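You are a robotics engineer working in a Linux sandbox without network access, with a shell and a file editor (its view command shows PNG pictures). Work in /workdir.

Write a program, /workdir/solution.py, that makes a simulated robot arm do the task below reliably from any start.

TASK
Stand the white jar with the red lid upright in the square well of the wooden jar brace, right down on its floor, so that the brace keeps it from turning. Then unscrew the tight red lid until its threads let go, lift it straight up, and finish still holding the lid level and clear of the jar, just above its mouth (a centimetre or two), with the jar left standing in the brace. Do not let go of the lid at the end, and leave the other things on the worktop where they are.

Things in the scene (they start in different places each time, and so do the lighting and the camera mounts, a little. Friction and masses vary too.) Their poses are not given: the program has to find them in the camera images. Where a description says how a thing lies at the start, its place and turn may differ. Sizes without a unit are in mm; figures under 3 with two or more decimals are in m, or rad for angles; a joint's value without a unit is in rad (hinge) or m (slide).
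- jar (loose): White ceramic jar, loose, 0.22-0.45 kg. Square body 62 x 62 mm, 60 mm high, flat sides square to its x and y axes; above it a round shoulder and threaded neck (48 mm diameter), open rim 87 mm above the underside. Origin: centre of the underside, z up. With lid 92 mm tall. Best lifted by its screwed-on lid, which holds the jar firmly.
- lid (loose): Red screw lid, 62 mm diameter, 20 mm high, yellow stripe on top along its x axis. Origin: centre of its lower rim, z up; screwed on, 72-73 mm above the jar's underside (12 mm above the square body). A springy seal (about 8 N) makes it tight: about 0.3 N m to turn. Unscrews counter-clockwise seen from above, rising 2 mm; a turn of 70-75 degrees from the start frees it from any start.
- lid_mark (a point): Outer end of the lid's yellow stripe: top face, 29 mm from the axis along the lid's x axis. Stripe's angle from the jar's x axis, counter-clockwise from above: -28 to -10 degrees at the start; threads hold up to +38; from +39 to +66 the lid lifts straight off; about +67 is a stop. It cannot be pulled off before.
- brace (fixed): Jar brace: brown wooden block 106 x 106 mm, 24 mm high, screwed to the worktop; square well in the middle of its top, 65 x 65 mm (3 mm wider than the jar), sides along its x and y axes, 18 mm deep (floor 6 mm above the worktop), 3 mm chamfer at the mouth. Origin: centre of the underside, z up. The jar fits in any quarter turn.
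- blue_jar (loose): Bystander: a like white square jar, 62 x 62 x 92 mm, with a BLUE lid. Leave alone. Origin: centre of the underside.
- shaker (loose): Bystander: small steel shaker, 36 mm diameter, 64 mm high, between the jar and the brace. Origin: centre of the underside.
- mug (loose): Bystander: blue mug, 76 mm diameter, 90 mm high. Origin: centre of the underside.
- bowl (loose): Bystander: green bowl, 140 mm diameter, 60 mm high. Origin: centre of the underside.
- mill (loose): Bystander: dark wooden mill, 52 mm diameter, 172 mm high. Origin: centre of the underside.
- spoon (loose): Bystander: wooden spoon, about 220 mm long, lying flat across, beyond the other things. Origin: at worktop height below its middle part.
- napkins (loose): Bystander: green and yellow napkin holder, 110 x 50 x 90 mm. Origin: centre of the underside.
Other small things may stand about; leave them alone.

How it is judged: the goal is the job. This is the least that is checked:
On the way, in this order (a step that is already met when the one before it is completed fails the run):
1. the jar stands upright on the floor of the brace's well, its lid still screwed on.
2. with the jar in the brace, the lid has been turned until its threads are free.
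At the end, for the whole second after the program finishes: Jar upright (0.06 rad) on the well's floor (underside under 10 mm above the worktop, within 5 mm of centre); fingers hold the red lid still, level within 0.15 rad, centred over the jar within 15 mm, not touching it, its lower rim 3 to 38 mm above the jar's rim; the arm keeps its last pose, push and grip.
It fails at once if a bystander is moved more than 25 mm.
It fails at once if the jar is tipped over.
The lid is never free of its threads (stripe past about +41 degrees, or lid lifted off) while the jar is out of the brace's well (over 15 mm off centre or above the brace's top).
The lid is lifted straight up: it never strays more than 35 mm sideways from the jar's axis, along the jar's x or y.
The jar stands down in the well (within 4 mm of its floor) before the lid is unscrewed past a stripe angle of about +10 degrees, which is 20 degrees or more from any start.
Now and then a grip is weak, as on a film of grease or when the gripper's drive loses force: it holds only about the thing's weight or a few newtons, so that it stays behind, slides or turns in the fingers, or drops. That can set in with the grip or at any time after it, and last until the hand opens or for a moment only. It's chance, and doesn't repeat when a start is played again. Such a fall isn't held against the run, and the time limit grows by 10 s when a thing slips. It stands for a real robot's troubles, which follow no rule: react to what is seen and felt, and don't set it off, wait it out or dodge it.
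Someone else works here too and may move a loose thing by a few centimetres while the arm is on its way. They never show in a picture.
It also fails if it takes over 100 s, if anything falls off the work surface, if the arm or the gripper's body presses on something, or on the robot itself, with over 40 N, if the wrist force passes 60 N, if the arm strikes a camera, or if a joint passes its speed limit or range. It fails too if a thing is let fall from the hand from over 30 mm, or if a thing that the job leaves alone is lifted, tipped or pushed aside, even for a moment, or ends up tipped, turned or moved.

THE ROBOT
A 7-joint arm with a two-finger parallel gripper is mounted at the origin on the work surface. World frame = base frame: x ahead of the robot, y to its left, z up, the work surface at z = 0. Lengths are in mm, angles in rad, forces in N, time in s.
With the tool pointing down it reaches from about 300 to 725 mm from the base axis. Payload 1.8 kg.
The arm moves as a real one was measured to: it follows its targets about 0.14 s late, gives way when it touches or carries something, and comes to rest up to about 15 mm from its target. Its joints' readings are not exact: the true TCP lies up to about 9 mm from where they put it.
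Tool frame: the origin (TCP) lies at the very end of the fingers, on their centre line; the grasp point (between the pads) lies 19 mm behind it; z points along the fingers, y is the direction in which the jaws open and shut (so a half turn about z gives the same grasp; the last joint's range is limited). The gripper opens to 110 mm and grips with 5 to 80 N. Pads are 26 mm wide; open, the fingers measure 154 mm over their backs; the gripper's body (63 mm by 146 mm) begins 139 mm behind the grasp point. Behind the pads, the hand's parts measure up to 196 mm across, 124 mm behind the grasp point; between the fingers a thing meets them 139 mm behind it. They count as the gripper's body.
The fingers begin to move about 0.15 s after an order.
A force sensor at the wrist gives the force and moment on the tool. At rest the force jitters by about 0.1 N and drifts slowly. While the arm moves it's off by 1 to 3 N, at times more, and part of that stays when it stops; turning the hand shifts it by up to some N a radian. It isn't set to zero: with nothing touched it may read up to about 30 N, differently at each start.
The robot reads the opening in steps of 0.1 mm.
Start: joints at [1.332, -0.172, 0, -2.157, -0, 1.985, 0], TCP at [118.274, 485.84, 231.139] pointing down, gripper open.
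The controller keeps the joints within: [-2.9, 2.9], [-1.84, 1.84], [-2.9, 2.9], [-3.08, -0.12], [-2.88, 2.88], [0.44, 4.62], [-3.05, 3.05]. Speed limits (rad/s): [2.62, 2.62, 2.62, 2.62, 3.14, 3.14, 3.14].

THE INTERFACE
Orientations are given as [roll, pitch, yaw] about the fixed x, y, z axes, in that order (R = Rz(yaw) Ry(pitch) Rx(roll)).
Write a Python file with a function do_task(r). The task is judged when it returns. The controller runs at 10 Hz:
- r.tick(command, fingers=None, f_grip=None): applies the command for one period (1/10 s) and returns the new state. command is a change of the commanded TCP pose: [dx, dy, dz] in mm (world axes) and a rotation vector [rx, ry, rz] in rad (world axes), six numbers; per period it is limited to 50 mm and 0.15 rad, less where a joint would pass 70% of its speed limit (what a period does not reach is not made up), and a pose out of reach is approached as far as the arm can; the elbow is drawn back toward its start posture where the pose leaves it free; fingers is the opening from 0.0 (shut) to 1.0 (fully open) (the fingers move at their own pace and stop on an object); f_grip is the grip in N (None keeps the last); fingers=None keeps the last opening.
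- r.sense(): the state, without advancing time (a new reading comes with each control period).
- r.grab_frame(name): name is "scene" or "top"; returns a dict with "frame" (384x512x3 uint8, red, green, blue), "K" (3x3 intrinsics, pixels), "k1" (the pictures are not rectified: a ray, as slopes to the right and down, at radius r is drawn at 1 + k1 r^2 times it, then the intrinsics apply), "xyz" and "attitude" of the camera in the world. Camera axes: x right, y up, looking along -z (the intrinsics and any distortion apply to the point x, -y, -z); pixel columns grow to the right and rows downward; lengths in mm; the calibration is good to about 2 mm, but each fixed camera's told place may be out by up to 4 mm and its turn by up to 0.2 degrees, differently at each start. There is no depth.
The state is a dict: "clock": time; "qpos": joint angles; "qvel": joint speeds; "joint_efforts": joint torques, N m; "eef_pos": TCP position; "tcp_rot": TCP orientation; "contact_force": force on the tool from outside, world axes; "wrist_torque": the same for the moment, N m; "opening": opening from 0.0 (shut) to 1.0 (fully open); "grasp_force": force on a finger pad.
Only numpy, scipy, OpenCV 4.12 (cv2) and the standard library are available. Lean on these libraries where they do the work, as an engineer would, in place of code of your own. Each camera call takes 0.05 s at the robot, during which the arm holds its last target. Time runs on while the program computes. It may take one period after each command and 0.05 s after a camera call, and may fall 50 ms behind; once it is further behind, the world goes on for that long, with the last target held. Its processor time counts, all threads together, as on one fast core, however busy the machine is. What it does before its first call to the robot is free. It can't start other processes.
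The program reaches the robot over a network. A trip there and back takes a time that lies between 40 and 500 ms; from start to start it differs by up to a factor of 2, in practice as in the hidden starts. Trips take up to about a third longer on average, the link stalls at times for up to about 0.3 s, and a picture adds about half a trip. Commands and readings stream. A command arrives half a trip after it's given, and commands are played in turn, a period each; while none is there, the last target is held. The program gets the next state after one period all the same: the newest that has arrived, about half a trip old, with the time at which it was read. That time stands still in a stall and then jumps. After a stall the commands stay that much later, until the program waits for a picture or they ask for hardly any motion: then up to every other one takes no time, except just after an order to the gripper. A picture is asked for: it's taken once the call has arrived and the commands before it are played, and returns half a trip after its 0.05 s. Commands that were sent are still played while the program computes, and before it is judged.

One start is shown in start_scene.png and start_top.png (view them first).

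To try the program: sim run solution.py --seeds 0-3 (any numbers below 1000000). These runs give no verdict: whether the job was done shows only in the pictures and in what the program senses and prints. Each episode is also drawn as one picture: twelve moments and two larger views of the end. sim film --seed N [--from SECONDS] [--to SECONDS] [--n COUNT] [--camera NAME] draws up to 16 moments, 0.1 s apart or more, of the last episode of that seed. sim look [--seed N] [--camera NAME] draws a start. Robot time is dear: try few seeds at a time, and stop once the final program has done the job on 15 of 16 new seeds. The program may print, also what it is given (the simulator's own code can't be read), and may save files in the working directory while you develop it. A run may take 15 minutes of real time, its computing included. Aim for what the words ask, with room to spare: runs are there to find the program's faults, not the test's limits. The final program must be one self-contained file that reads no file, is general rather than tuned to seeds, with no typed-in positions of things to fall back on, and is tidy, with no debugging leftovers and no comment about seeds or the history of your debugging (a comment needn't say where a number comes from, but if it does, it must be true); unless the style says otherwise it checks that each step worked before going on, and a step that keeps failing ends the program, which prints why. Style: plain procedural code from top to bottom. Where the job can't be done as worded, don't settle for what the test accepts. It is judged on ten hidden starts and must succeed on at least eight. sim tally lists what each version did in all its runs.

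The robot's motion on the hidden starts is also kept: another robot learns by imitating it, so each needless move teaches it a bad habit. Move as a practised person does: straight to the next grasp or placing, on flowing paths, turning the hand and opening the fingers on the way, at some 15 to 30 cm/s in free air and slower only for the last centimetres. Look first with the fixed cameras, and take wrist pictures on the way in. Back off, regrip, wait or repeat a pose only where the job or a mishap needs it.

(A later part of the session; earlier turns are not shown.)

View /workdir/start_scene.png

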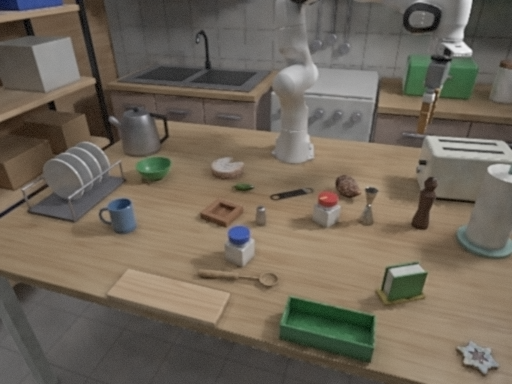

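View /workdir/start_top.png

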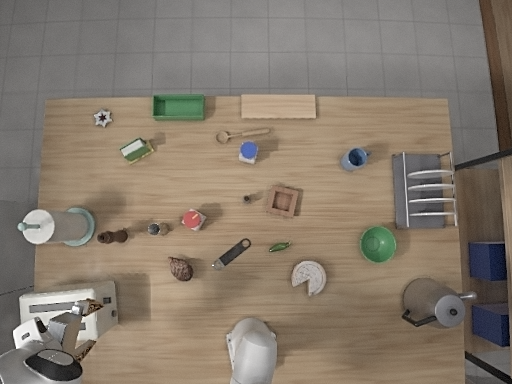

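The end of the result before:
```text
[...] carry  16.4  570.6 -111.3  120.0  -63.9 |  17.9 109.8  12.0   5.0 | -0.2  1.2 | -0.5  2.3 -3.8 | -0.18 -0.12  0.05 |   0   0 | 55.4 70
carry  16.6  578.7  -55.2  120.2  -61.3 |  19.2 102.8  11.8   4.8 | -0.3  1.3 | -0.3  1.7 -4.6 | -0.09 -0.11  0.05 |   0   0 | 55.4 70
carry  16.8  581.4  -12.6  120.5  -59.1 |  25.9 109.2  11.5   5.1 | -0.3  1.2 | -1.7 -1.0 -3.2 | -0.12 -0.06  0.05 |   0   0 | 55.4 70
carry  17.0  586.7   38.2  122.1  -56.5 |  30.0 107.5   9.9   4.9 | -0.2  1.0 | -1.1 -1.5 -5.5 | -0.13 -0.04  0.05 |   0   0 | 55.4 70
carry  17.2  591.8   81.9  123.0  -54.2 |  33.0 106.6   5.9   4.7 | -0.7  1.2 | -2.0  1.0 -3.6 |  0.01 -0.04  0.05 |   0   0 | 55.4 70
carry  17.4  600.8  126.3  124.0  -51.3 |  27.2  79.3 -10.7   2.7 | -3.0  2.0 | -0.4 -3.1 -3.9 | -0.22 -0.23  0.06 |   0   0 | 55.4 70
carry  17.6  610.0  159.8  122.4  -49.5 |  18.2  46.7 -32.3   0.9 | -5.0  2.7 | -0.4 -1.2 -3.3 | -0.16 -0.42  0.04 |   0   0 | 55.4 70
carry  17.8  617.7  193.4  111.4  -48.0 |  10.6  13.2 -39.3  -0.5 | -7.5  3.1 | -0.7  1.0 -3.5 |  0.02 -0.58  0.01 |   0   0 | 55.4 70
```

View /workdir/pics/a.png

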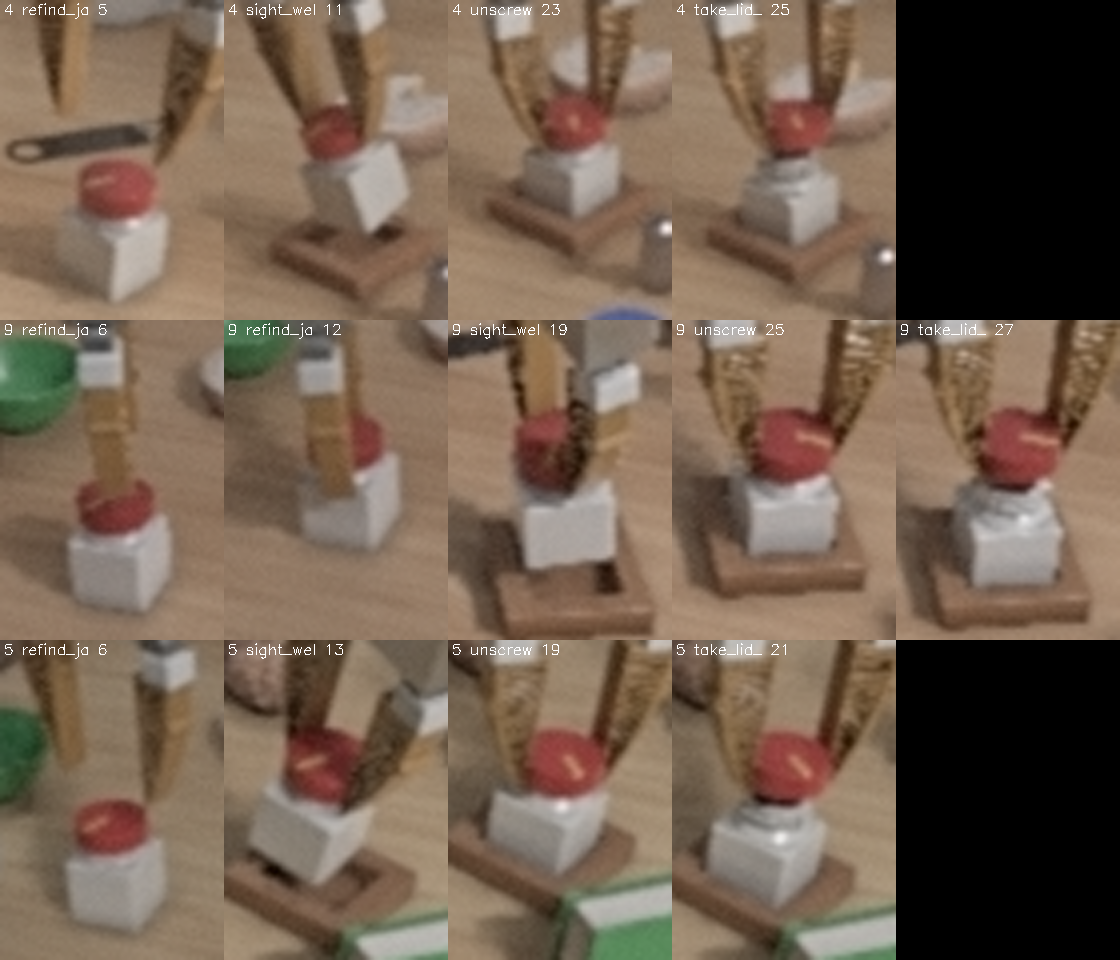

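```bash
cd /workdir && cp solution.py v_lean2.py && sed -n 1,50p solution.py && sed -n 288,400p solution.py
```

```bash
cd /workdir && sed -n 400,860p solution.py
```

```text
"""Stands the red-lidded jar in its brace, unscrews the lid and holds it above the jar.

Poses are arrays (x, y, z, yaw) in mm and rad. A leaning jar's pose has two more entries: the x and y
of the rotation vector that leans it about the centre of its underside.
"""
import cv2
import numpy as np
from scipy.spatial.transform import Rotation
from scipy.special import expit

cv2.setNumThreads(1)

# The things, mm and rad.
JAR_HALF, BODY_TOP, NECK_R = 31.0, 60.0, 24.0
LID_R, LID_RIM, LID_TOP = 31.0, 72.0, 92.0
BRACE_HALF, BRACE_TOP, WELL_HALF, WELL_FLOOR, CHAMFER = 53.0, 24.0, 32.5, 6.0, 3.0
STRIPE_TIGHT = np.radians([-28, -10])  # stripe from the jar's x axis, lid screwed on
STRIPE_FREE = np.radians(53)  # middle of the range in which the lid lifts off
WELL_PLAY = 0.06  # the jar turns about this much in the well before it is held
QUARTER = np.pi / 2

# The pictures.
EDGE_BLUR, COLOUR_BLUR = 0.3, 1.6  # pixels; colour is less sharp than brightness
SHADE_WEIGHT = 0.2  # brightness counts less than colour, since shadows change it
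SIGHT_BIAS = 1.5  # mm; beside the brace, the scene camera puts the jar about this much too far away

# The arm.
FULL_OPENING, READY_OPENING = 110.0, 96.0
GRIP = 70.0
GRASP_HEIGHT = 70.0  # fingertips above the jar's underside
LOOK_HEIGHT = 125.0  # the same, for the last look before a grasp
TRAVEL_HEIGHT = 225.0  # fingertips clear of everything on the way to the jar
CARRY_HEIGHT = 98.0  # jar's underside, clear of the shaker
LID_LIFT = 29.0  # puts the unscrewed lid's rim 16 mm above the jar's
HOVER = BRACE_TOP + 28  # jar's underside, for the last look before it goes in
SAG, DRAG = 8.0, 4.0  # how far a jar of middling weight pulls the arm down, and in toward its base
LAG = 5  # periods from a command to the reading that shows it
FAST, BRISK, SLOW = 280.0, 150.0, 40.0  # mm/s
TURN_RATE = 1.1  # rad/s
SENSOR_TO_JAR = 0.42  # m, from the wrist's sensor to the held jar's underside
LEAN, LEAN_RATE = 0.21, 0.022  # the jar goes in leaning, one corner first; rad, and rad per period
WALL_PUSH, DOWN_PUSH = 1.3, 11.0  # N
INSET = 5.0  # how far from each of its two walls that corner comes down
ATTEMPTS = 5


class Failure(Exception):
    """A step can't be completed."""


                 + 2 * cv2.filter2D(crossing, -1, lines / np.abs(lines).sum()))
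        score[(reach < 280) | (reach > 760)] = 0
        if score.max() > best:
            best, pose = score.max(), np.r_[xy[np.unravel_index(score.argmax(), score.shape)], 0, yaw]
    return pose


def survey(r):
    """Finds the jar and the brace with both cameras.

    The poses are kept as the scene camera sees them, since only that one can see past the arm
    later on; "to_arm" takes them to the best estimate from both cameras. "top_brace" and "to_top"
    keep the top camera's own view of the brace and the jar.
    """
    top, scene = look(r, "top"), look(r, "scene")
    lid, block = find_lid(top, (400, 0), 480), find_brace(top)
    lid = None if lid is None else match_lid(top, lid)
    if lid is None or block is None:
        raise Failure("the red lid or the brace is not to be seen")
    jar_top, _ = fit(top, jar_faces, lid - [0, 0, 0, STRIPE_TIGHT.mean()])
    brace_top, _ = fit(top, brace_faces, block)
    blue = find_lid(top, (500, 0), 480, blue=True)
    hidden = [] if blue is None else [np.r_[ring(blue, 42, 0, 12), ring(blue, 42, BODY_TOP, 12)]]
    jar, _ = fit(scene, jar_faces, jar_top, hidden)
    brace, _ = fit(scene, brace_faces, brace_top + (jar - jar_top) * [1, 1, 0, 0], hidden)
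    jar[3], brace[3] = 0.65 * jar[3] + 0.35 * jar_top[3], (brace[3] + brace_top[3]) / 2
    return {"top": top, "scene": scene, "jar": jar, "brace": brace, "blue": blue, "hidden": hidden,
            "to_arm": (jar_top - jar + brace_top - brace) / 2 * [0.7, 0.5, 0, 0],
            "top_brace": brace_top, "to_top": jar_top - jar,
            "stripe": np.clip(wrap(lid[3] - jar[3]), *STRIPE_TIGHT)}


def out_of_sight(arm, world):
    """What the shape matching should leave out: the blue jar and the finger on the camera's side."""
    s = arm["state"]
    turn = Rotation.from_euler("xyz", s["tcp_rot"])
    side = np.sign(turn.apply([0, 1, 0])[:2] @ (world["scene"]["xyz"] - s["eef_pos"])[:2])
    gap = opening(arm) / 2 + 2
    outline = ((gap, 0), (gap + 10, 0), (gap, -90), (gap + 26, -90))
    finger = turn.apply([[x, side * y, z] for x in (-13, 13) for y, z in outline])
    return world["hidden"] + [s["eef_pos"] - world["to_arm"][:3] + finger]


def look_again(arm):
    cam = look(arm["r"], "scene")
    arm["state"] = arm["r"].sense()
    arm["sent"] = [arm["sent"][-1]] * (LAG + 1)
    return cam


def along_sight(cam, pose, height):
    """The pose at another height that looks the same from the camera."""
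    sight = pose[:3] + [0, 0, BODY_TOP] - cam["xyz"]
    return pose + np.r_[sight * (height - pose[2]) / sight[2], 0]


def depth_below(cam, pose, place):
    """How much lower than a pose the line of sight through it passes closest to a place's axis."""
    further = (along_sight(cam, pose, pose[2] - 1) - pose)[:2]
    return (place - pose)[:2] @ further / (further @ further)


def refind_jar(arm, world):
    """Updates the pose of the standing jar from the scene camera."""
    cam, near = look_again(arm), world["jar"]
    hidden = out_of_sight(arm, world)
    jar, misfit = fit(cam, jar_faces, near, hidden, steps=3)
    print("refind", jar - near, misfit)
    if misfit < 0.3 and np.linalg.norm((jar - near)[:2]) < 3 and abs(jar[3] - near[3]) < 0.1:
        return
    lid = find_lid(cam, (near + world["brace"]) / 2, 420, LID_TOP - 8)
    if lid is None:
        raise Failure("the jar is out of sight")
    starts = [fit(cam, jar_faces, lid + [0, 0, 0, near[3] + a], hidden, steps=4) for a in (0, -0.52, 0.52)]
    jar, misfit = fit(cam, jar_faces, min(starts, key=lambda found: found[1])[0], hidden)
    print("refound", jar - near, misfit)
    if misfit > 0.4:
        raise Failure("the jar no longer stands upright")
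    for height, radius in ((WELL_FLOOR, 7), (BRACE_TOP - 2, BRACE_HALF)):
        if np.linalg.norm((along_sight(cam, jar, height) - world["brace"])[:2]) < radius:
            jar = along_sight(cam, jar, height)
            break
    world["jar"] = jar


def white_share(cam, brace):
    """How much white shows just above the brace: it drops if the jar leaves the well."""
    mask = np.zeros(cam["frame"].shape[:2], np.uint8)
    paint(cam, mask, square(brace, JAR_HALF - 3, BRACE_TOP), 1, 1)
    red, _, blue = cam["frame"][(mask > 0) & ~cam["foreign"]].T.astype(float)
    return np.sum(blue > 0.78 * red) / mask.sum()


# ---------------------------------------------------------------- moving the arm

def start_arm(r):
    """The arm's record: "goal" is the pose wanted, "slack" what is added to it to get there."""
    s = r.sense()
    pose = np.r_[s["eef_pos"], s["tcp_rot"][2]]
    return {"r": r, "state": s, "goal": pose, "slack": np.zeros(4), "sent": [pose] * (LAG + 1),
            "load": None, "width": 0.0, "lean": np.zeros(3), "lean_goal": np.zeros(3)}


def hand(arm):
    """The hand's measured pose; with the jar in it, as if it stood upright over the jar's underside."""
    s = arm["state"]
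    pose = np.r_[s["eef_pos"], arm["goal"][3] + wrap(s["tcp_rot"][2] - arm["goal"][3])]
    if arm["load"] is not None:
        pose[:3] += Rotation.from_euler("xyz", s["tcp_rot"]).apply(arm["load"]) + [0, 0, np.linalg.norm(arm["load"])]
    return pose


def step(arm, goal=None, trim=(0, 0, 0, 0), **gripper):
```

```text
def step(arm, goal=None, trim=(0, 0, 0, 0), **gripper):
    """One period. trim gives, per axis, how quickly the slack follows the arm's shortfall."""
    if goal is not None:
        arm["goal"] = np.array(goal, float)
    arm["slack"] += np.array(trim) * (arm["sent"][-LAG] - hand(arm) - arm["slack"])
    arm["slack"] = np.clip(arm["slack"], [-20, -20, -30, -0.1], [20, 20, 30, 0.1])
    command = arm["goal"] + arm["slack"]
    change = command - arm["sent"][-1]
    arm["sent"] = arm["sent"][1:] + [command]
    before = Rotation.from_rotvec(arm["lean"])
    arm["lean"] = arm["lean"] + np.clip(0.5 * (arm["lean_goal"] - arm["lean"]), -LEAN_RATE, LEAN_RATE)
    after = Rotation.from_rotvec(arm["lean"])
    swing = after.apply([0, 0, GRASP_HEIGHT]) - before.apply([0, 0, GRASP_HEIGHT])
    turn = after * Rotation.from_rotvec([0, 0, change[3]]) * before.inv()
    arm["state"] = arm["r"].tick([*(change[:3] + swing), *turn.as_rotvec()], **gripper)


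def path(start, legs, smooth=5):
    """Poses, a period apart, along legs of (pose, speed), with the ends and corners rounded."""
    poses, times = [start], [0.0]
    for pose, speed in legs:
        change = pose - poses[-1]
        times.append(times[-1] + 10 * max(np.linalg.norm(change[:3]) / speed, abs(change[3]) / TURN_RATE, 1e-3))
        poses.append(pose)
    ticks = np.arange(2 - smooth, np.ceil(times[-1]) + smooth)
    window = np.hanning(smooth + 2)[1:-1]
    return np.array([np.convolve(np.interp(ticks, times, axis), window / window.sum(), "valid")
                     for axis in np.transpose(poses)]).T


def glide(arm, legs, trim=(0, 0, 0, 0), stop=lambda: False, smooth=5, **gripper):
    """Follows a path; returns False if stop() ended it early."""
    for pose in path(arm["goal"], legs, smooth):
        step(arm, pose, trim, **gripper)
        gripper = {}
        if stop():
            return False
    return True


def wait(arm, periods, until=lambda: False, trim=(0, 0, 0, 0), **gripper):
    """Holds the goal for at most so many periods; returns whether until() came true."""
    for _ in range(periods):
        step(arm, None, trim, **gripper)
        gripper = {}
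        if until():
            return True
    return False


def rebase(arm):
    """Makes the present pose the goal, without changing the command."""
    arm["goal"] = hand(arm)
    arm["slack"] = arm["sent"][-1] - arm["goal"]


def tool_turn(arm):
    return Rotation.from_euler("xyz", arm["state"]["tcp_rot"])


def force(arm):
    return np.array(arm["state"]["contact_force"])


def moment(arm):
    return np.array(arm["state"]["wrist_torque"])


def opening(arm):
    return arm["state"]["opening"] * FULL_OPENING


def holding(arm):
    return 2 * LID_R - 12 < opening(arm) < 2 * LID_R - 0.5


def has_slid(arm):
    """The fingers flex more, and so close further, when the lid slides toward their tips."""
    return opening(arm) < arm["width"] - 1.5


def firm(arm):
    return holding(arm) and arm["state"]["grasp_force"] > 0.6 * GRIP


# ---------------------------------------------------------------- the steps of the job

STILL, SIDEWAYS = (0, 0, 0, 0), (0.45, 0.45, 0, 0.45)


def carry_turn(world):
    return wrap(world["brace"][3] - world["jar"][3], QUARTER)


def corner_walls(world):
    """Unit vectors, as rows, toward the two walls at the well's corner furthest from the arm's base."""
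    brace = world["brace"]
    outward = np.arctan2(brace[1], brace[0])
    angles = outward + wrap(brace[3] + QUARTER / 2 - outward, QUARTER) + np.array([-0.5, 0.5]) * QUARTER
    return np.c_[np.cos(angles), np.sin(angles)]


def corner_lean(world):
    """The rotation vector that dips the jar's corner toward that corner of the well."""
    x, y = corner_walls(world).sum(0) / np.sqrt(2)
    return LEAN * np.array([-y, x, 0])


def seated_yaw(world):
    return world["jar"][3] + carry_turn(world)


def grasp_yaw(world):
    """Hand yaw at the jar that keeps the fingers off its neighbours and the unscrewed lid in sight."""
    jar, brace = world["jar"] + world["to_arm"], world["brace"]
    to_camera = world["scene"]["xyz"] - brace[:3]
    best = np.arctan2(to_camera[1], to_camera[0]) + 0.45 - carry_turn(world) - (STRIPE_FREE - world["stripe"])
    view, xy = plan_view(world["top"], jar, 90, 80, 4.0)
    red, green, blue = np.moveaxis(view, -1, 0)
    taken = (np.maximum(green, blue) > 0.98 * red) & (np.linalg.norm(xy - jar[:2], axis=-1) > 52)
    x, y = (xy[taken] - jar[:2]).T
    yaws = best + np.linspace(-1.2, 1.2, 17)
    crowding = [np.sum((np.abs(x * np.cos(a) + y * np.sin(a)) < 28) & (np.hypot(x, y) < 80)) for a in yaws]
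    return yaws[np.argmin(np.array(crowding) + 6 * np.abs(yaws - best))]


def over_jar(world, height, yaw):
    return np.r_[(world["jar"] + world["to_arm"])[:2], world["jar"][2] + height, yaw]


def approach(arm, world):
    """Flies to just above the jar, coming down over the last stretch."""
    above = over_jar(world, LOOK_HEIGHT, grasp_yaw(world))
    way = above - arm["goal"]
    near = above - way * min(1, 70 / np.linalg.norm(way[:2]))
    glide(arm, [(at_height(near, TRAVEL_HEIGHT), FAST), (above + up(35), FAST), (above, BRISK)],
          smooth=7, fingers=READY_OPENING / FULL_OPENING)
    wait(arm, 1)


def open_hand(arm):
    arm["load"], arm["lean_goal"] = None, np.zeros(3)
    wait(arm, 12, lambda: opening(arm) > READY_OPENING - 10, fingers=READY_OPENING / FULL_OPENING)


def close_on_lid(arm, goal):
    """Brings the open fingers round the lid and grips it; returns whether that worked."""
    rebase(arm)
    free = force(arm)

    def blocked():
        return force(arm)[2] - free[2] > 7

    def arrived():
        miss = hand(arm) - goal
        return blocked() or (np.linalg.norm(miss[:2]) < 4 and abs(miss[2]) < 3)

    entry = at_height(goal, min(arm["goal"][2], goal[2] + 40))
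    trim = SIDEWAYS if np.linalg.norm((goal - arm["goal"]) * [1, 1, 0, 100]) < 15 else (0, 0, 0, 0)
    if glide(arm, [(entry, 100), (goal, 70)], trim, blocked, smooth=4):
        wait(arm, LAG - 1, arrived, trim) or wait(arm, 15, arrived, (0.3, 0.3, 0.3, 0.3))
    if blocked():
        return False
    for _ in range(ATTEMPTS):
        if wait(arm, 14, lambda: firm(arm) or opening(arm) < LID_R, fingers=0.0, f_grip=GRIP) or not holding(arm):
            break
        print("The grip is weak; gripping again.")
        open_hand(arm)
    print("grip", hand(arm) - goal, opening(arm), arm["state"]["grasp_force"])
    arm["width"] = opening(arm)
    return firm(arm)


def pick_up(arm, world):
    """Grips the standing jar by its lid; returns whether that worked."""
    refind_jar(arm, world)
    if np.linalg.norm((over_jar(world, 0, 0) - hand(arm))[:2]) > 60:
        glide(arm, [(over_jar(world, LOOK_HEIGHT, grasp_yaw(world)), 200)])
        wait(arm, 2)
        refind_jar(arm, world)
    if not close_on_lid(arm, over_jar(world, GRASP_HEIGHT, arm["goal"][3])):
        open_hand(arm)
        glide(arm, [(at_height(arm["goal"], world["jar"][2] + LOOK_HEIGHT), BRISK)])
        return False
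    world["grasp"] = hand(arm) - up(world["jar"][2])
    arm["load"] = Rotation.from_euler("xyz", arm["state"]["tcp_rot"]).inv().apply([0, 0, -world["grasp"][2]])
    return True


def carry(arm, world):
    """Carries the jar to just above the well; returns whether it is still held there.

    A grip that weakens before the jar has left its place is answered by setting it down again.
    """
    start = arm["sent"][-1]
    arm["goal"], arm["slack"] = start, np.zeros(4)
    grasp = world["grasp"]
    well = (world["brace"] + world["to_arm"])[:2] - INSET * corner_walls(world).sum(0)
    place = np.r_[well * (1 + DRAG / np.linalg.norm(well)), grasp[2] + SAG + HOVER, grasp[3] + carry_turn(world)]
    clearance = CARRY_HEIGHT if world["jar"][2] == 0 else HOVER
    if world["blue"] is not None and world["jar"][2] == 0:
        if np.linalg.norm(np.linspace(grasp[:2], well, 20) - world["blue"][:2], axis=1).min() < 115:
            clearance = LID_TOP + 28
    height = grasp[2] + SAG + clearance

    def slipping():
        if np.linalg.norm((arm["goal"] - place)[:2]) < 150 and arm["goal"][2] > height - 15:
            arm["lean_goal"] = corner_lean(world)
        return not holding(arm) or (not firm(arm) and np.linalg.norm((arm["goal"] - start)[:2]) < 10)

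    legs = [(at_height(start, height), 180), (at_height(place, height), 250), (place + up(12), 120), (place, 60)]
    if glide(arm, legs, stop=slipping) and not wait(arm, 2, lambda: not holding(arm)):
        return True
    arm["lean_goal"] = np.zeros(3)
    if arm["goal"][2] > start[2] + 15 and not wait(arm, LAG + 3, lambda: not holding(arm)):
        glide(arm, [(at_height(start, arm["goal"][2]), 80), (start + up(15), 100), (start, SLOW)])
        wait(arm, LAG)
    return False


def sight_well(arm, world):
    """Looks at the hanging jar; returns the hand pose that stands it on the well's floor.

    The picture is weak along the line of sight, so there it is averaged with dead reckoning.
    """
    cam = look_again(arm)
    now, brace, hidden = hand(arm), world["brace"], out_of_sight(arm, world)
    expected = at_height(world["jar"], 0) + now - world["grasp"]
    axis = tool_turn(arm).apply(arm["load"])
    lean = np.cross([0, 0, -1], axis / np.linalg.norm(axis))[:2]
    jar, misfit = fit(cam, jar_faces, np.r_[expected, lean], hidden, world["scene"])
    lid = np.r_[ring(jar, LID_R + 14, LID_RIM + 5, 12), ring(jar, LID_R + 14, LID_TOP + 8, 12)]
    body, body_misfit = fit(cam, jar_faces, jar, hidden + [lid], world["scene"], steps=5)
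    jar, body = jar[:4], body[:4]
    print("hover", jar - expected, misfit, body - jar, body_misfit, "off", (brace - jar)[:2], wrap(brace[3] - jar[3], QUARTER))
    if misfit > 0.4:
        jar = expected
    elif body_misfit < 0.25 and np.linalg.norm((body - jar)[:2]) < 4:
        jar = body
    slid = depth_below(cam, jar, expected)
    if slid > (0 if has_slid(arm) else 6):
        print("The jar has slid down in the fingers.", slid)
        jar = along_sight(cam, jar, jar[2] - slid)
    seated = now + np.r_[(brace - jar)[:2], WELL_FLOOR - jar[2], wrap(brace[3] - jar[3], QUARTER)]
    sight = (brace[:2] - cam["xyz"][:2]) / np.linalg.norm(brace[:2] - cam["xyz"][:2])
    seated[:2] += SIGHT_BIAS * sight
    reckoned = world["top_brace"] + (world["grasp"] - world["jar"] - world["to_top"]) / 2
    print("reckoned", (reckoned - seated)[:2] @ sight, "aim", seated)
    seated[:2] += 0.5 * np.clip((reckoned - seated)[:2] @ sight, -6, 6) * sight
    return seated


def push_on_jar(arm, free):
    """The force on the jar's underside since the readings free; its level part from the steadier moment."""
    upward = force(arm)[2] - free[0][2]
    twist = moment(arm) - free[1]
    x, y, z = tool_turn(arm).apply([0, 0, SENSOR_TO_JAR])
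    return np.array([(x * upward + twist[1]) / z, (y * upward - twist[0]) / z, upward])


def lower_into_well(arm, seated, toward):
    """Puts the leaning jar in the well, corner first, and rights it, as far down as it will go.

    The low corner is dipped in and moved against the two walls that the rows of toward point at.
    These then guide the rest of the jar, whose play in the well is less than the camera's error.
    Returns whether the hand came down to the seated pose.
    """
    rebase(arm)
    free = force(arm), moment(arm)
    rim = seated[2] + BRACE_TOP - WELL_FLOOR
    slide = np.full(2, -INSET)

    def slid_to(height):
        return np.r_[seated[:2] + slide @ toward, height, seated[3]]

    glide(arm, [(slid_to(rim + 3), 32)], SIDEWAYS, smooth=2)
    for _ in range(20):
        against = -toward @ push_on_jar(arm, free)[:2]
        if against.min() > 0.6 or not holding(arm):
            break
        slide += np.where(against > 0.6, 0.4 * (WALL_PUSH - against), np.where(slide < 4, 1.5, 0.7))
        step(arm, slid_to(max(arm["goal"][2] - 0.7, rim - 2)))
    print("walls", against, slide, hand(arm) - seated)
    arm["lean_goal"] = 0.6 * arm["lean_goal"]
    mark, stalled = np.inf, 0
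    for _ in range(60):
        height, push = hand(arm)[2] - seated[2], push_on_jar(arm, free)
        mark, stalled = (height, 0) if height < mark - 1.5 or push[2] < 6 else (mark, stalled + 1)
        inside, upright = height < 11, np.linalg.norm(arm["lean"]) < 0.02
        if upright and height < (3.5 if push[2] > 3 else 0.7):
            return True
        if (upright and stalled > 12) or not holding(arm):
            break
        if inside or stalled > 6:
            arm["lean_goal"] = np.zeros(3)
        slide += np.clip(0.45 * ((0 if inside else WALL_PUSH) + toward @ push[:2]), -1.5, 0.7)
        step(arm, slid_to(arm["goal"][2] - min(2.0, 0.35 * ((6 if height < 3.5 else DOWN_PUSH) - push[2]))))
    return False


def seen_in_well(arm, world):
    """Whether the picture shows the lid as low as it is with the jar on the well's floor."""
    cam, brace = look_again(arm), world["brace"]
    expected = np.r_[brace[:2], hand(arm)[2] - world["grasp"][2], seated_yaw(world) + world["stripe"]]
    lid, misfit = fit(cam, lid_faces, expected, out_of_sight(arm, world), free=(0, 1), steps=15)
    print("seen in well", lid[2] - depth_below(cam, lid, brace), misfit)
    return misfit < 0.4 and lid[2] - depth_below(cam, lid, brace) < WELL_FLOOR + 7.5


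def seat(arm, world):
    """Stands the hanging jar on the well's floor; returns False if it gets away from the fingers."""
    toward = corner_walls(world)
    for _ in range(ATTEMPTS):
        if not holding(arm):
            return False
        seated = sight_well(arm, world)
        done = lower_into_well(arm, seated, toward)
        print("seated", done, hand(arm) - seated, arm["state"]["clock"])
        if not holding(arm):
            return False
        if done or seen_in_well(arm, world):
            return True
        print("The jar sticks in the mouth of the well; lining it up again.")
        arm["goal"], arm["slack"] = arm["sent"][-1], np.zeros(4)
        hover = seated + [*(-INSET * toward.sum(0)), HOVER - WELL_FLOOR + SAG, 0]
        glide(arm, [(hover + up(SAG), 80)])
        arm["lean_goal"] = corner_lean(world)
        glide(arm, [(hover, 10)])
        wait(arm, 1)
    raise Failure("the jar will not go into the well")


def put_jar_in_brace(arm, world):
    """Takes the jar from wherever it stands to the well's floor, and keeps hold of its lid."""
    for _ in range(ATTEMPTS):
        if not pick_up(arm, world):
            print("The fingers missed the lid; looking again.")
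        elif world["jar"][2] == WELL_FLOOR or (carry(arm, world) and seat(arm, world)):
            return
        else:
            print("The jar slipped; taking it again.")
            lost = not holding(arm)
            open_hand(arm)
            if lost and arm["goal"][2] < LOOK_HEIGHT + 10:
                glide(arm, [(at_height(arm["goal"], LOOK_HEIGHT + BRACE_TOP), BRISK)])
    raise Failure("the jar could not be kept in the fingers")


def turn_lid(arm, angle):
    """Turns the hand with hardly any push, letting it follow the lid's axis and the threads' rise.

    Returns False, at once, if the grip is felt to weaken.
    """
    rebase(arm)
    free = moment(arm)[2]
    poses = path(arm["goal"], [(arm["goal"] + [0, 0, 1.6 * angle, angle], SLOW)], smooth=6)
    for pose in [*poses, poses[-1]]:
        if not firm(arm):
            return False
        if free - moment(arm)[2] > 0.8:
            print("The lid has reached its stop.")
            glide(arm, [(at_height(hand(arm), pose[2]) - [0, 0, 0, 0.15], SLOW)])
            break
        slack = np.r_[(hand(arm) - pose)[:2], 3.0, 0.02]
        arm["slack"] += 0.25 * (slack - arm["slack"])
        step(arm, pose)
    return True


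def lift_lid(arm):
    """Lifts straight up until the lid's rim is well above the jar's; returns whether the grip stayed firm."""
    rebase(arm)
    goal = arm["goal"] + up(LID_LIFT)
    arm["goal"][2] += arm["slack"][2] - SAG
    arm["slack"][2] = SAG
    level = (0.2, 0.2, 0, 0)

    def there():
        return hand(arm)[2] > goal[2] - 5 or not firm(arm)

    if glide(arm, [(goal, 45)], level, lambda: not firm(arm)):
        wait(arm, LAG, there, level) or wait(arm, 15, there, (0.2, 0.2, 0.2, 0))
    return firm(arm)


def regrip(arm, pose):
    """Lets go of the lid of the seated jar and grips it anew at a pose."""
    arm["goal"], arm["slack"] = np.r_[hand(arm)[:3], arm["sent"][-1][3]], np.zeros(4)
    for _ in range(ATTEMPTS):
        open_hand(arm)
        if close_on_lid(arm, pose):
            return
        glide(arm, [(pose + up(35), BRISK)])
    raise Failure("the lid could not be gripped")


def unscrew(arm, world, grasp):
    """Turns the lid until the picture shows its stripe where the threads are free.

    Returns that picture and the lid's pose in it.
    """
    for _ in range(ATTEMPTS + 2):
        start = hand(arm)[3]
        short = STRIPE_FREE - world["stripe"]
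        if short > 0.15 and not turn_lid(arm, short + WELL_PLAY):
            print("The grip weakened while turning; gripping again.")
            world["stripe"] += hand(arm)[3] - start
            regrip(arm, at_height(hand(arm), grasp))
            continue
        cam = look_again(arm)
        lid = match_lid(cam, world["brace"] + up(WELL_FLOOR + 2), out_of_sight(arm, world))
        if lid is None:
            raise Failure("the lid's stripe is not to be seen")
        world["stripe"] = wrap(lid[3] - seated_yaw(world))
        short = STRIPE_FREE - world["stripe"]
        print("stripe", np.degrees(world["stripe"]), lid - world["brace"], opening(arm))
        if short > 0.35 or not firm(arm):
            print("The lid slipped in the fingers; gripping again.")
            regrip(arm, at_height(hand(arm), grasp) - [0, 0, 0, max(short, 0)])
        elif short <= 0.15:
            return cam, lid
    raise Failure("the lid would not turn")


def take_lid_off(arm, world):
    """Unscrews the lid of the seated jar and holds it clear above the mouth."""
    arm["load"] = None
    grasp = GRASP_HEIGHT + WELL_FLOOR
    if has_slid(arm) or hand(arm)[2] > grasp + 8:
        print("The lid is only in the fingertips; gripping again.")
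        wait(arm, LAG - 1)
        regrip(arm, at_height(hand(arm), grasp))
    for _ in range(ATTEMPTS):
        before, lid = unscrew(arm, world, grasp)
        start = hand(arm)
        kept = lift_lid(arm)
        after = look_again(arm)
        rise = hand(arm) - start
        lifted, misfit = fit(after, lid_faces, lid + rise, out_of_sight(arm, world), free=(1, 2))
        print("lifted", rise, lifted - lid, misfit, white_share(before, world["brace"]), white_share(after, world["brace"]), opening(arm))
        jar_stayed = white_share(after, world["brace"]) > 0.5 * white_share(before, world["brace"])
        if kept and firm(arm) and jar_stayed and misfit < 0.4 and lifted[2] - lid[2] > LID_LIFT - 10:
            return
        print("The lid did not come off cleanly; setting it down again.")
        if holding(arm):
            glide(arm, [(start - up(SAG), SLOW)], (0.2, 0.2, 0, 0))
            wait(arm, LAG)
        if jar_stayed:
            regrip(arm, at_height(start, grasp + 2))
        else:
            world["stripe"] = STRIPE_FREE - 0.2
    raise Failure("the lid would not come off")


def do_task(r):
    np.set_printoptions(precision=2, suppress=True)
    try:
        world = survey(r)
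        print(world["jar"], world["brace"], world["to_arm"], np.degrees(world["stripe"]))
        arm = start_arm(r)
        approach(arm, world)
```

```bash
cd /workdir && python3 - <<'P'
import re
t=open('solution.py').read()
def rep(a,b,n=1):
    global t
    assert t.count(a)==n,(t.count(a),a)
    t=t.replace(a,b)
t=re.sub(r'\n *print\("(refind|refound|grip|hover|reckoned|walls|seen in well|seated|stripe|lifted)",.*','',t)
rep('fingers.", slid)','fingers.")')
rep('''    np.set_printoptions(precision=2, suppress=True)
''','')
rep('''        print(world["jar"], world["brace"], world["to_arm"], np.degrees(world["stripe"]))
''','')
rep('''        take_lid_off(arm, world)
        print("Done: the jar stands in the brace and its lid is held above it.")''','''        gap = take_lid_off(arm, world)
        print(f"Done: the jar stands in the brace; its lid, turned to {np.degrees(world['stripe']):.0f} degrees, "
              f"is held about {gap:.0f} mm above its rim.")''')
rep('''holds it clear above the mouth."""''','''holds it above the mouth; returns the gap seen there."""''')
rep('''LID_LIFT - 10:
            return
''','''LID_LIFT - 10:
            return LID_RIM + THREAD_RISE + lifted[2] - lid[2] - JAR_RIM
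''')
rep('JAR_HALF, BODY_TOP, NECK_R = 31.0, 60.0, 24.0','JAR_HALF, BODY_TOP, NECK_R, JAR_RIM = 31.0, 60.0, 24.0, 87.0')
rep('LID_R, LID_RIM, LID_TOP = 31.0, 72.0, 92.0','LID_R, LID_RIM, LID_TOP, THREAD_RISE = 31.0, 72.0, 92.0, 2.0')
rep('up(WELL_FLOOR + 2)','up(WELL_FLOOR + THREAD_RISE)')
rep('grasp + 2))','grasp + THREAD_RISE))')
rep("STRIPE_FREE = np.radians(53)  # middle of the range in which the lid lifts off\n",
    "STRIPE_FREE = np.radians(53)  # middle of the range in which the lid lifts off\nSTRIPE_SHORT = 0.1  # how far short of that will do\n")
rep('short > 0.15','short > STRIPE_SHORT'); rep('short <= 0.15','short <= STRIPE_SHORT')
rep("lid's rim 16 mm above","lid's rim about 15 mm above")
rep('''LEAN, LEAN_RATE = 0.21, 0.022  # the jar goes in leaning, one corner first; rad, and rad per period
WALL_PUSH, DOWN_PUSH = 1.3, 11.0  # N
INSET = 5.0  # how far from each of its two walls that corner comes down
ATTEMPTS = 5
''','''STILL, SIDEWAYS = (0, 0, 0, 0), (0.45, 0.45, 0, 0.45)  # trims: see step()
ATTEMPTS = 5

# Putting the jar in: it goes in leaning, one corner first.
LEAN, LEAN_RATE = 0.21, 0.022  # rad, and rad per period
INSET = 5.0  # how far from each of its two walls that corner comes down
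WALL_PUSH, DOWN_PUSH = 1.3, 11.0  # N; light enough on the walls for the jar to slide down them
''')
rep('''STILL, SIDEWAYS = (0, 0, 0, 0), (0.45, 0.45, 0, 0.45)


def carry_turn''','def carry_turn')
rep('trim=(0, 0, 0, 0)','trim=STILL',3); rep('else (0, 0, 0, 0)','else STILL')
rep('''    turn = Rotation.from_euler("xyz", s["tcp_rot"])
''','''    turn = tool_turn(arm)
''')
rep('''Rotation.from_euler("xyz", s["tcp_rot"]).apply(arm["load"])''','tool_turn(arm).apply(arm["load"])')
rep('''Rotation.from_euler("xyz", arm["state"]["tcp_rot"]).inv()''','tool_turn(arm).inv()')
rep('''    """The arm's record: "goal" is the pose wanted, "slack" what is added to it to get there."""''',
'''    """The arm's record.

    "goal" is the pose wanted, "slack" what is added to it to get there and "sent" the latest commands.
    "load" leads, in the tool frame, to the held jar's underside; "width" is the opening as last gripped.
    "lean" is the rotation vector by which the hand leans, on its way to "lean_goal".
    """''')
rep('The fingers flex more, and so close further, when','The fingers close further when')
rep('''        wait(arm, LAG - 1, arrived, trim) or wait(arm, 15, arrived, (0.3, 0.3, 0.3, 0.3))
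''','''        if not wait(arm, LAG - 1, arrived, trim):
            wait(arm, 15, arrived, (0.3, 0.3, 0.3, 0.3))
''')
rep('''    if glide(arm, [(goal, 45)], level, lambda: not firm(arm)):
        wait(arm, LAG, there, level) or wait(arm, 15, there, (0.2, 0.2, 0.2, 0))
''','''    if glide(arm, [(goal, 45)], level, lambda: not firm(arm)) and not wait(arm, LAG, there, level):
        wait(arm, 15, there, (0.2, 0.2, 0.2, 0))
''')
a=t.index('    def slipping():'); b=t.index('''    arm["lean_goal"] = np.zeros(3)
    if arm["goal"][2] > start''')
t=t[:a].rstrip()+'''
    legs = [(at_height(start, height), 180), (at_height(place, height), 250), (place + up(12), 120), (place, 60)]
    for pose in [*path(start, legs), place, place]:
        if np.linalg.norm((pose - place)[:2]) < 150 and pose[2] > height - 15:
            arm["lean_goal"] = corner_lean(world)
        step(arm, pose)
        if not holding(arm) or (not firm(arm) and np.linalg.norm((pose - start)[:2]) < 10):
            break
    else:
        return True
'''+t[b:]
rep('''Carries the jar to just above the well; returns''','''Carries the jar to just above the well, leaning it on the way; returns''')
rep('.min() < 115','.min() < 125')
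rep('rim + 3), 32','rim + 4), 32'); rep('rim - 2)))','rim - 0.5)))')
rep('''    for _ in range(20):
        against''','''
    # Feel for both walls, with only the low corner below the rim.
    for _ in range(20):
        against''')
rep('''    arm["lean_goal"] = 0.6 * arm["lean_goal"]
''','''
    # Slide down them, keeping some lean until the whole underside is in.
    arm["lean_goal"] = 0.6 * arm["lean_goal"]
''')
rep('''    for height, radius in ((WELL_FLOOR, 7), (BRACE_TOP - 2, BRACE_HALF)):
        if np.linalg.norm((along_sight(cam, jar, height) - world["brace"])[:2]) < radius:
            jar = along_sight(cam, jar, height)
            break
    world["jar"] = jar
''','''    in_well, on_brace = along_sight(cam, jar, WELL_FLOOR), along_sight(cam, jar, BRACE_TOP - 2)
    if np.linalg.norm((in_well - world["brace"])[:2]) < 14:
        jar[:3] = world["brace"][:3] + [0, 0, WELL_FLOOR]
    elif np.linalg.norm((on_brace - world["brace"])[:2]) < BRACE_HALF:
        jar = on_brace
    world["jar"] = jar
''')
rep('''            lost = not holding(arm)
''','''            lost = not holding(arm)
            world["jar"][3] += hand(arm)[3] - world["grasp"][3]
''')
rep('''    """The force on the jar's underside since the readings free; its level part from the steadier moment."""''',
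'''    """The force on the jar's underside, given the force and moment read with the jar hanging free.

    Its level part is taken from the moment, which reads more steadily.
    """''')
open('solution.py','w').write(t)
P
grep -n "print(" solution.py; awk 'length>120' solution.py; python3 -m pyflakes solution.py 2>&1 | head
cat > v17.py <<'P'
exec(open('v14.py').read().split('rows=[]')[0])
import time
rng=np.random.default_rng(0)
for sd in sys.argv[1:]:
    L,P=pickle.load(open('d/s%s.pkl'%sd,'rb'))
    w=survey(Fake({'top':P[0][2],'scene':P[1][2]})); true=w['jar'].copy(); o=[]
    def run(p,near):
        r=Fake(p[2]); r.sense=lambda:p[3]; w['jar']=near.copy()
        try: refind_jar({'r':r,'state':p[3],'sent':[0]},w)
        except Failure as e: return str(e)
        return w['jar']
    for d in (8,20,35,50):
        a=rng.uniform(0,6.3); t=time.time(); x=run(P[2],true+[d*np.cos(a),d*np.sin(a),0,rng.uniform(-.3,.3)])
        o.append(x if isinstance(x,str) else ((x-true)*[1,1,1,57.3]))
    x=run([p for p in P if p[0]=='unscrew'][0],true)
    print(sd,*o,'| seated:',x if isinstance(x,str) else (x-w['brace'])[:3])
P
python3 v17.py 0 4 5 6 8 9 12 13 14 15 16 17
```

```text
572:        print("The grip is weak; gripping again.")
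645:        print("The jar has slid down in the fingers.")
729:        print("The jar sticks in the mouth of the well; lining it up again.")
743:            print("The fingers missed the lid; looking again.")
747:            print("The jar slipped; taking it again.")
768:            print("The lid has reached its stop.")
813:            print("The grip weakened while turning; gripping again.")
824:            print("The lid slipped in the fingers; gripping again.")
836:        print("The lid is only in the fingertips; gripping again.")
849:        print("The lid did not come off cleanly; setting it down again.")
867:        print(f"Done: the jar stands in the brace; its lid, turned to {np.degrees(world['stripe']):.0f} degrees, "
870:        print("Stopped:", why)
0 [-0.8 -0.3  0.0 -0.6] [-0.8 -0.3  0.0 -0.9] [-0.6 -0.3  0.0 -0.7] [-0.6 -0.3  0.0 -0.9] | seated: [  4.3   3.3  22.0]
4 [-0.9 -0.1  0.0 -0.6] [-1.0 -0.1  0.0 -0.6] [-1.0 -0.1  0.0 -0.6] [-1.0 -0.1  0.0 -0.6] | seated: [-2.4  3.9 22.0]
5 [-0.1 -0.3  0.0  0.3] [-0.2 -0.4  0.0  0.2] [-0.2 -0.4  0.0  0.3] [-0.2 -0.4  0.0  0.2] | seated: [ 0.0  0.0  6.0]
6 [-1.3  0.1  0.0 -1.2] [-1.2  0.1  0.0 -1.3] [-1.2  0.1  0.0 -1.3] [-1.2  0.1  0.0 -1.3] | seated: [-0.5  0.6 22.0]
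8 [-0.8  0.5  0.0 -0.8] [-0.8  0.5  0.0 -0.9] [-1.4  0.4  0.0 -0.6] [-0.8  0.5  0.0 -1.0] | seated: [-1.3  2.3 22.0]
9 [-1.2 -0.6  0.0 -0.7] [-1.2 -0.6  0.0 -0.7] [-1.3 -0.7  0.0 -0.8] [-1.2 -0.6  0.0 -0.6] | seated: [  6.6   1.8  22.0]
12 [-0.1  0.0  0.0 -2.0] [-0.1  0.0  0.0 -2.0] [-0.1  0.0  0.0 -2.0] [-0.1  0.0  0.0 -2.0] | seated: [  6.8   4.0  22.0]
13 [ 0.2 -0.8  0.0 -2.4] [ 0.6 -0.5  0.0 -1.8] [ 0.3 -0.8  0.0 -2.2] [ 0.2 -0.8  0.0 -2.2] | seated: [ 0.0  0.0  6.0]
14 [-0.0 -0.4  0.0  0.7] [ 0.0 -0.4  0.0  0.6] [ 0.0 -0.4  0.0  0.7] [ 0.4 -0.2  0.0  0.7] | seated: [  4.8   2.9  22.0]
15 [-0.0 -0.6  0.0  0.7] [-0.0 -0.5  0.0  0.8] [-0.0 -0.5  0.0  0.7] [-0.0 -0.5  0.0  0.8] | seated: [  6.2   5.1  22.0]
16 [ 0.4  0.4  0.0  1.4] [ 0.7  0.7  0.0  2.0] [ 0.4  0.5  0.0  1.5] [ 0.4  0.4  0.0  1.4] | seated: [  1.6   1.1  22.0]
17 [-0.2 -0.3  0.0 -0.5] [-0.3 -0.2  0.0 -0.6] [-0.2 -0.3  0.0 -0.4] [-0.2 -0.2  0.0 -0.6] | seated: [  1.9   4.0  22.0]
```

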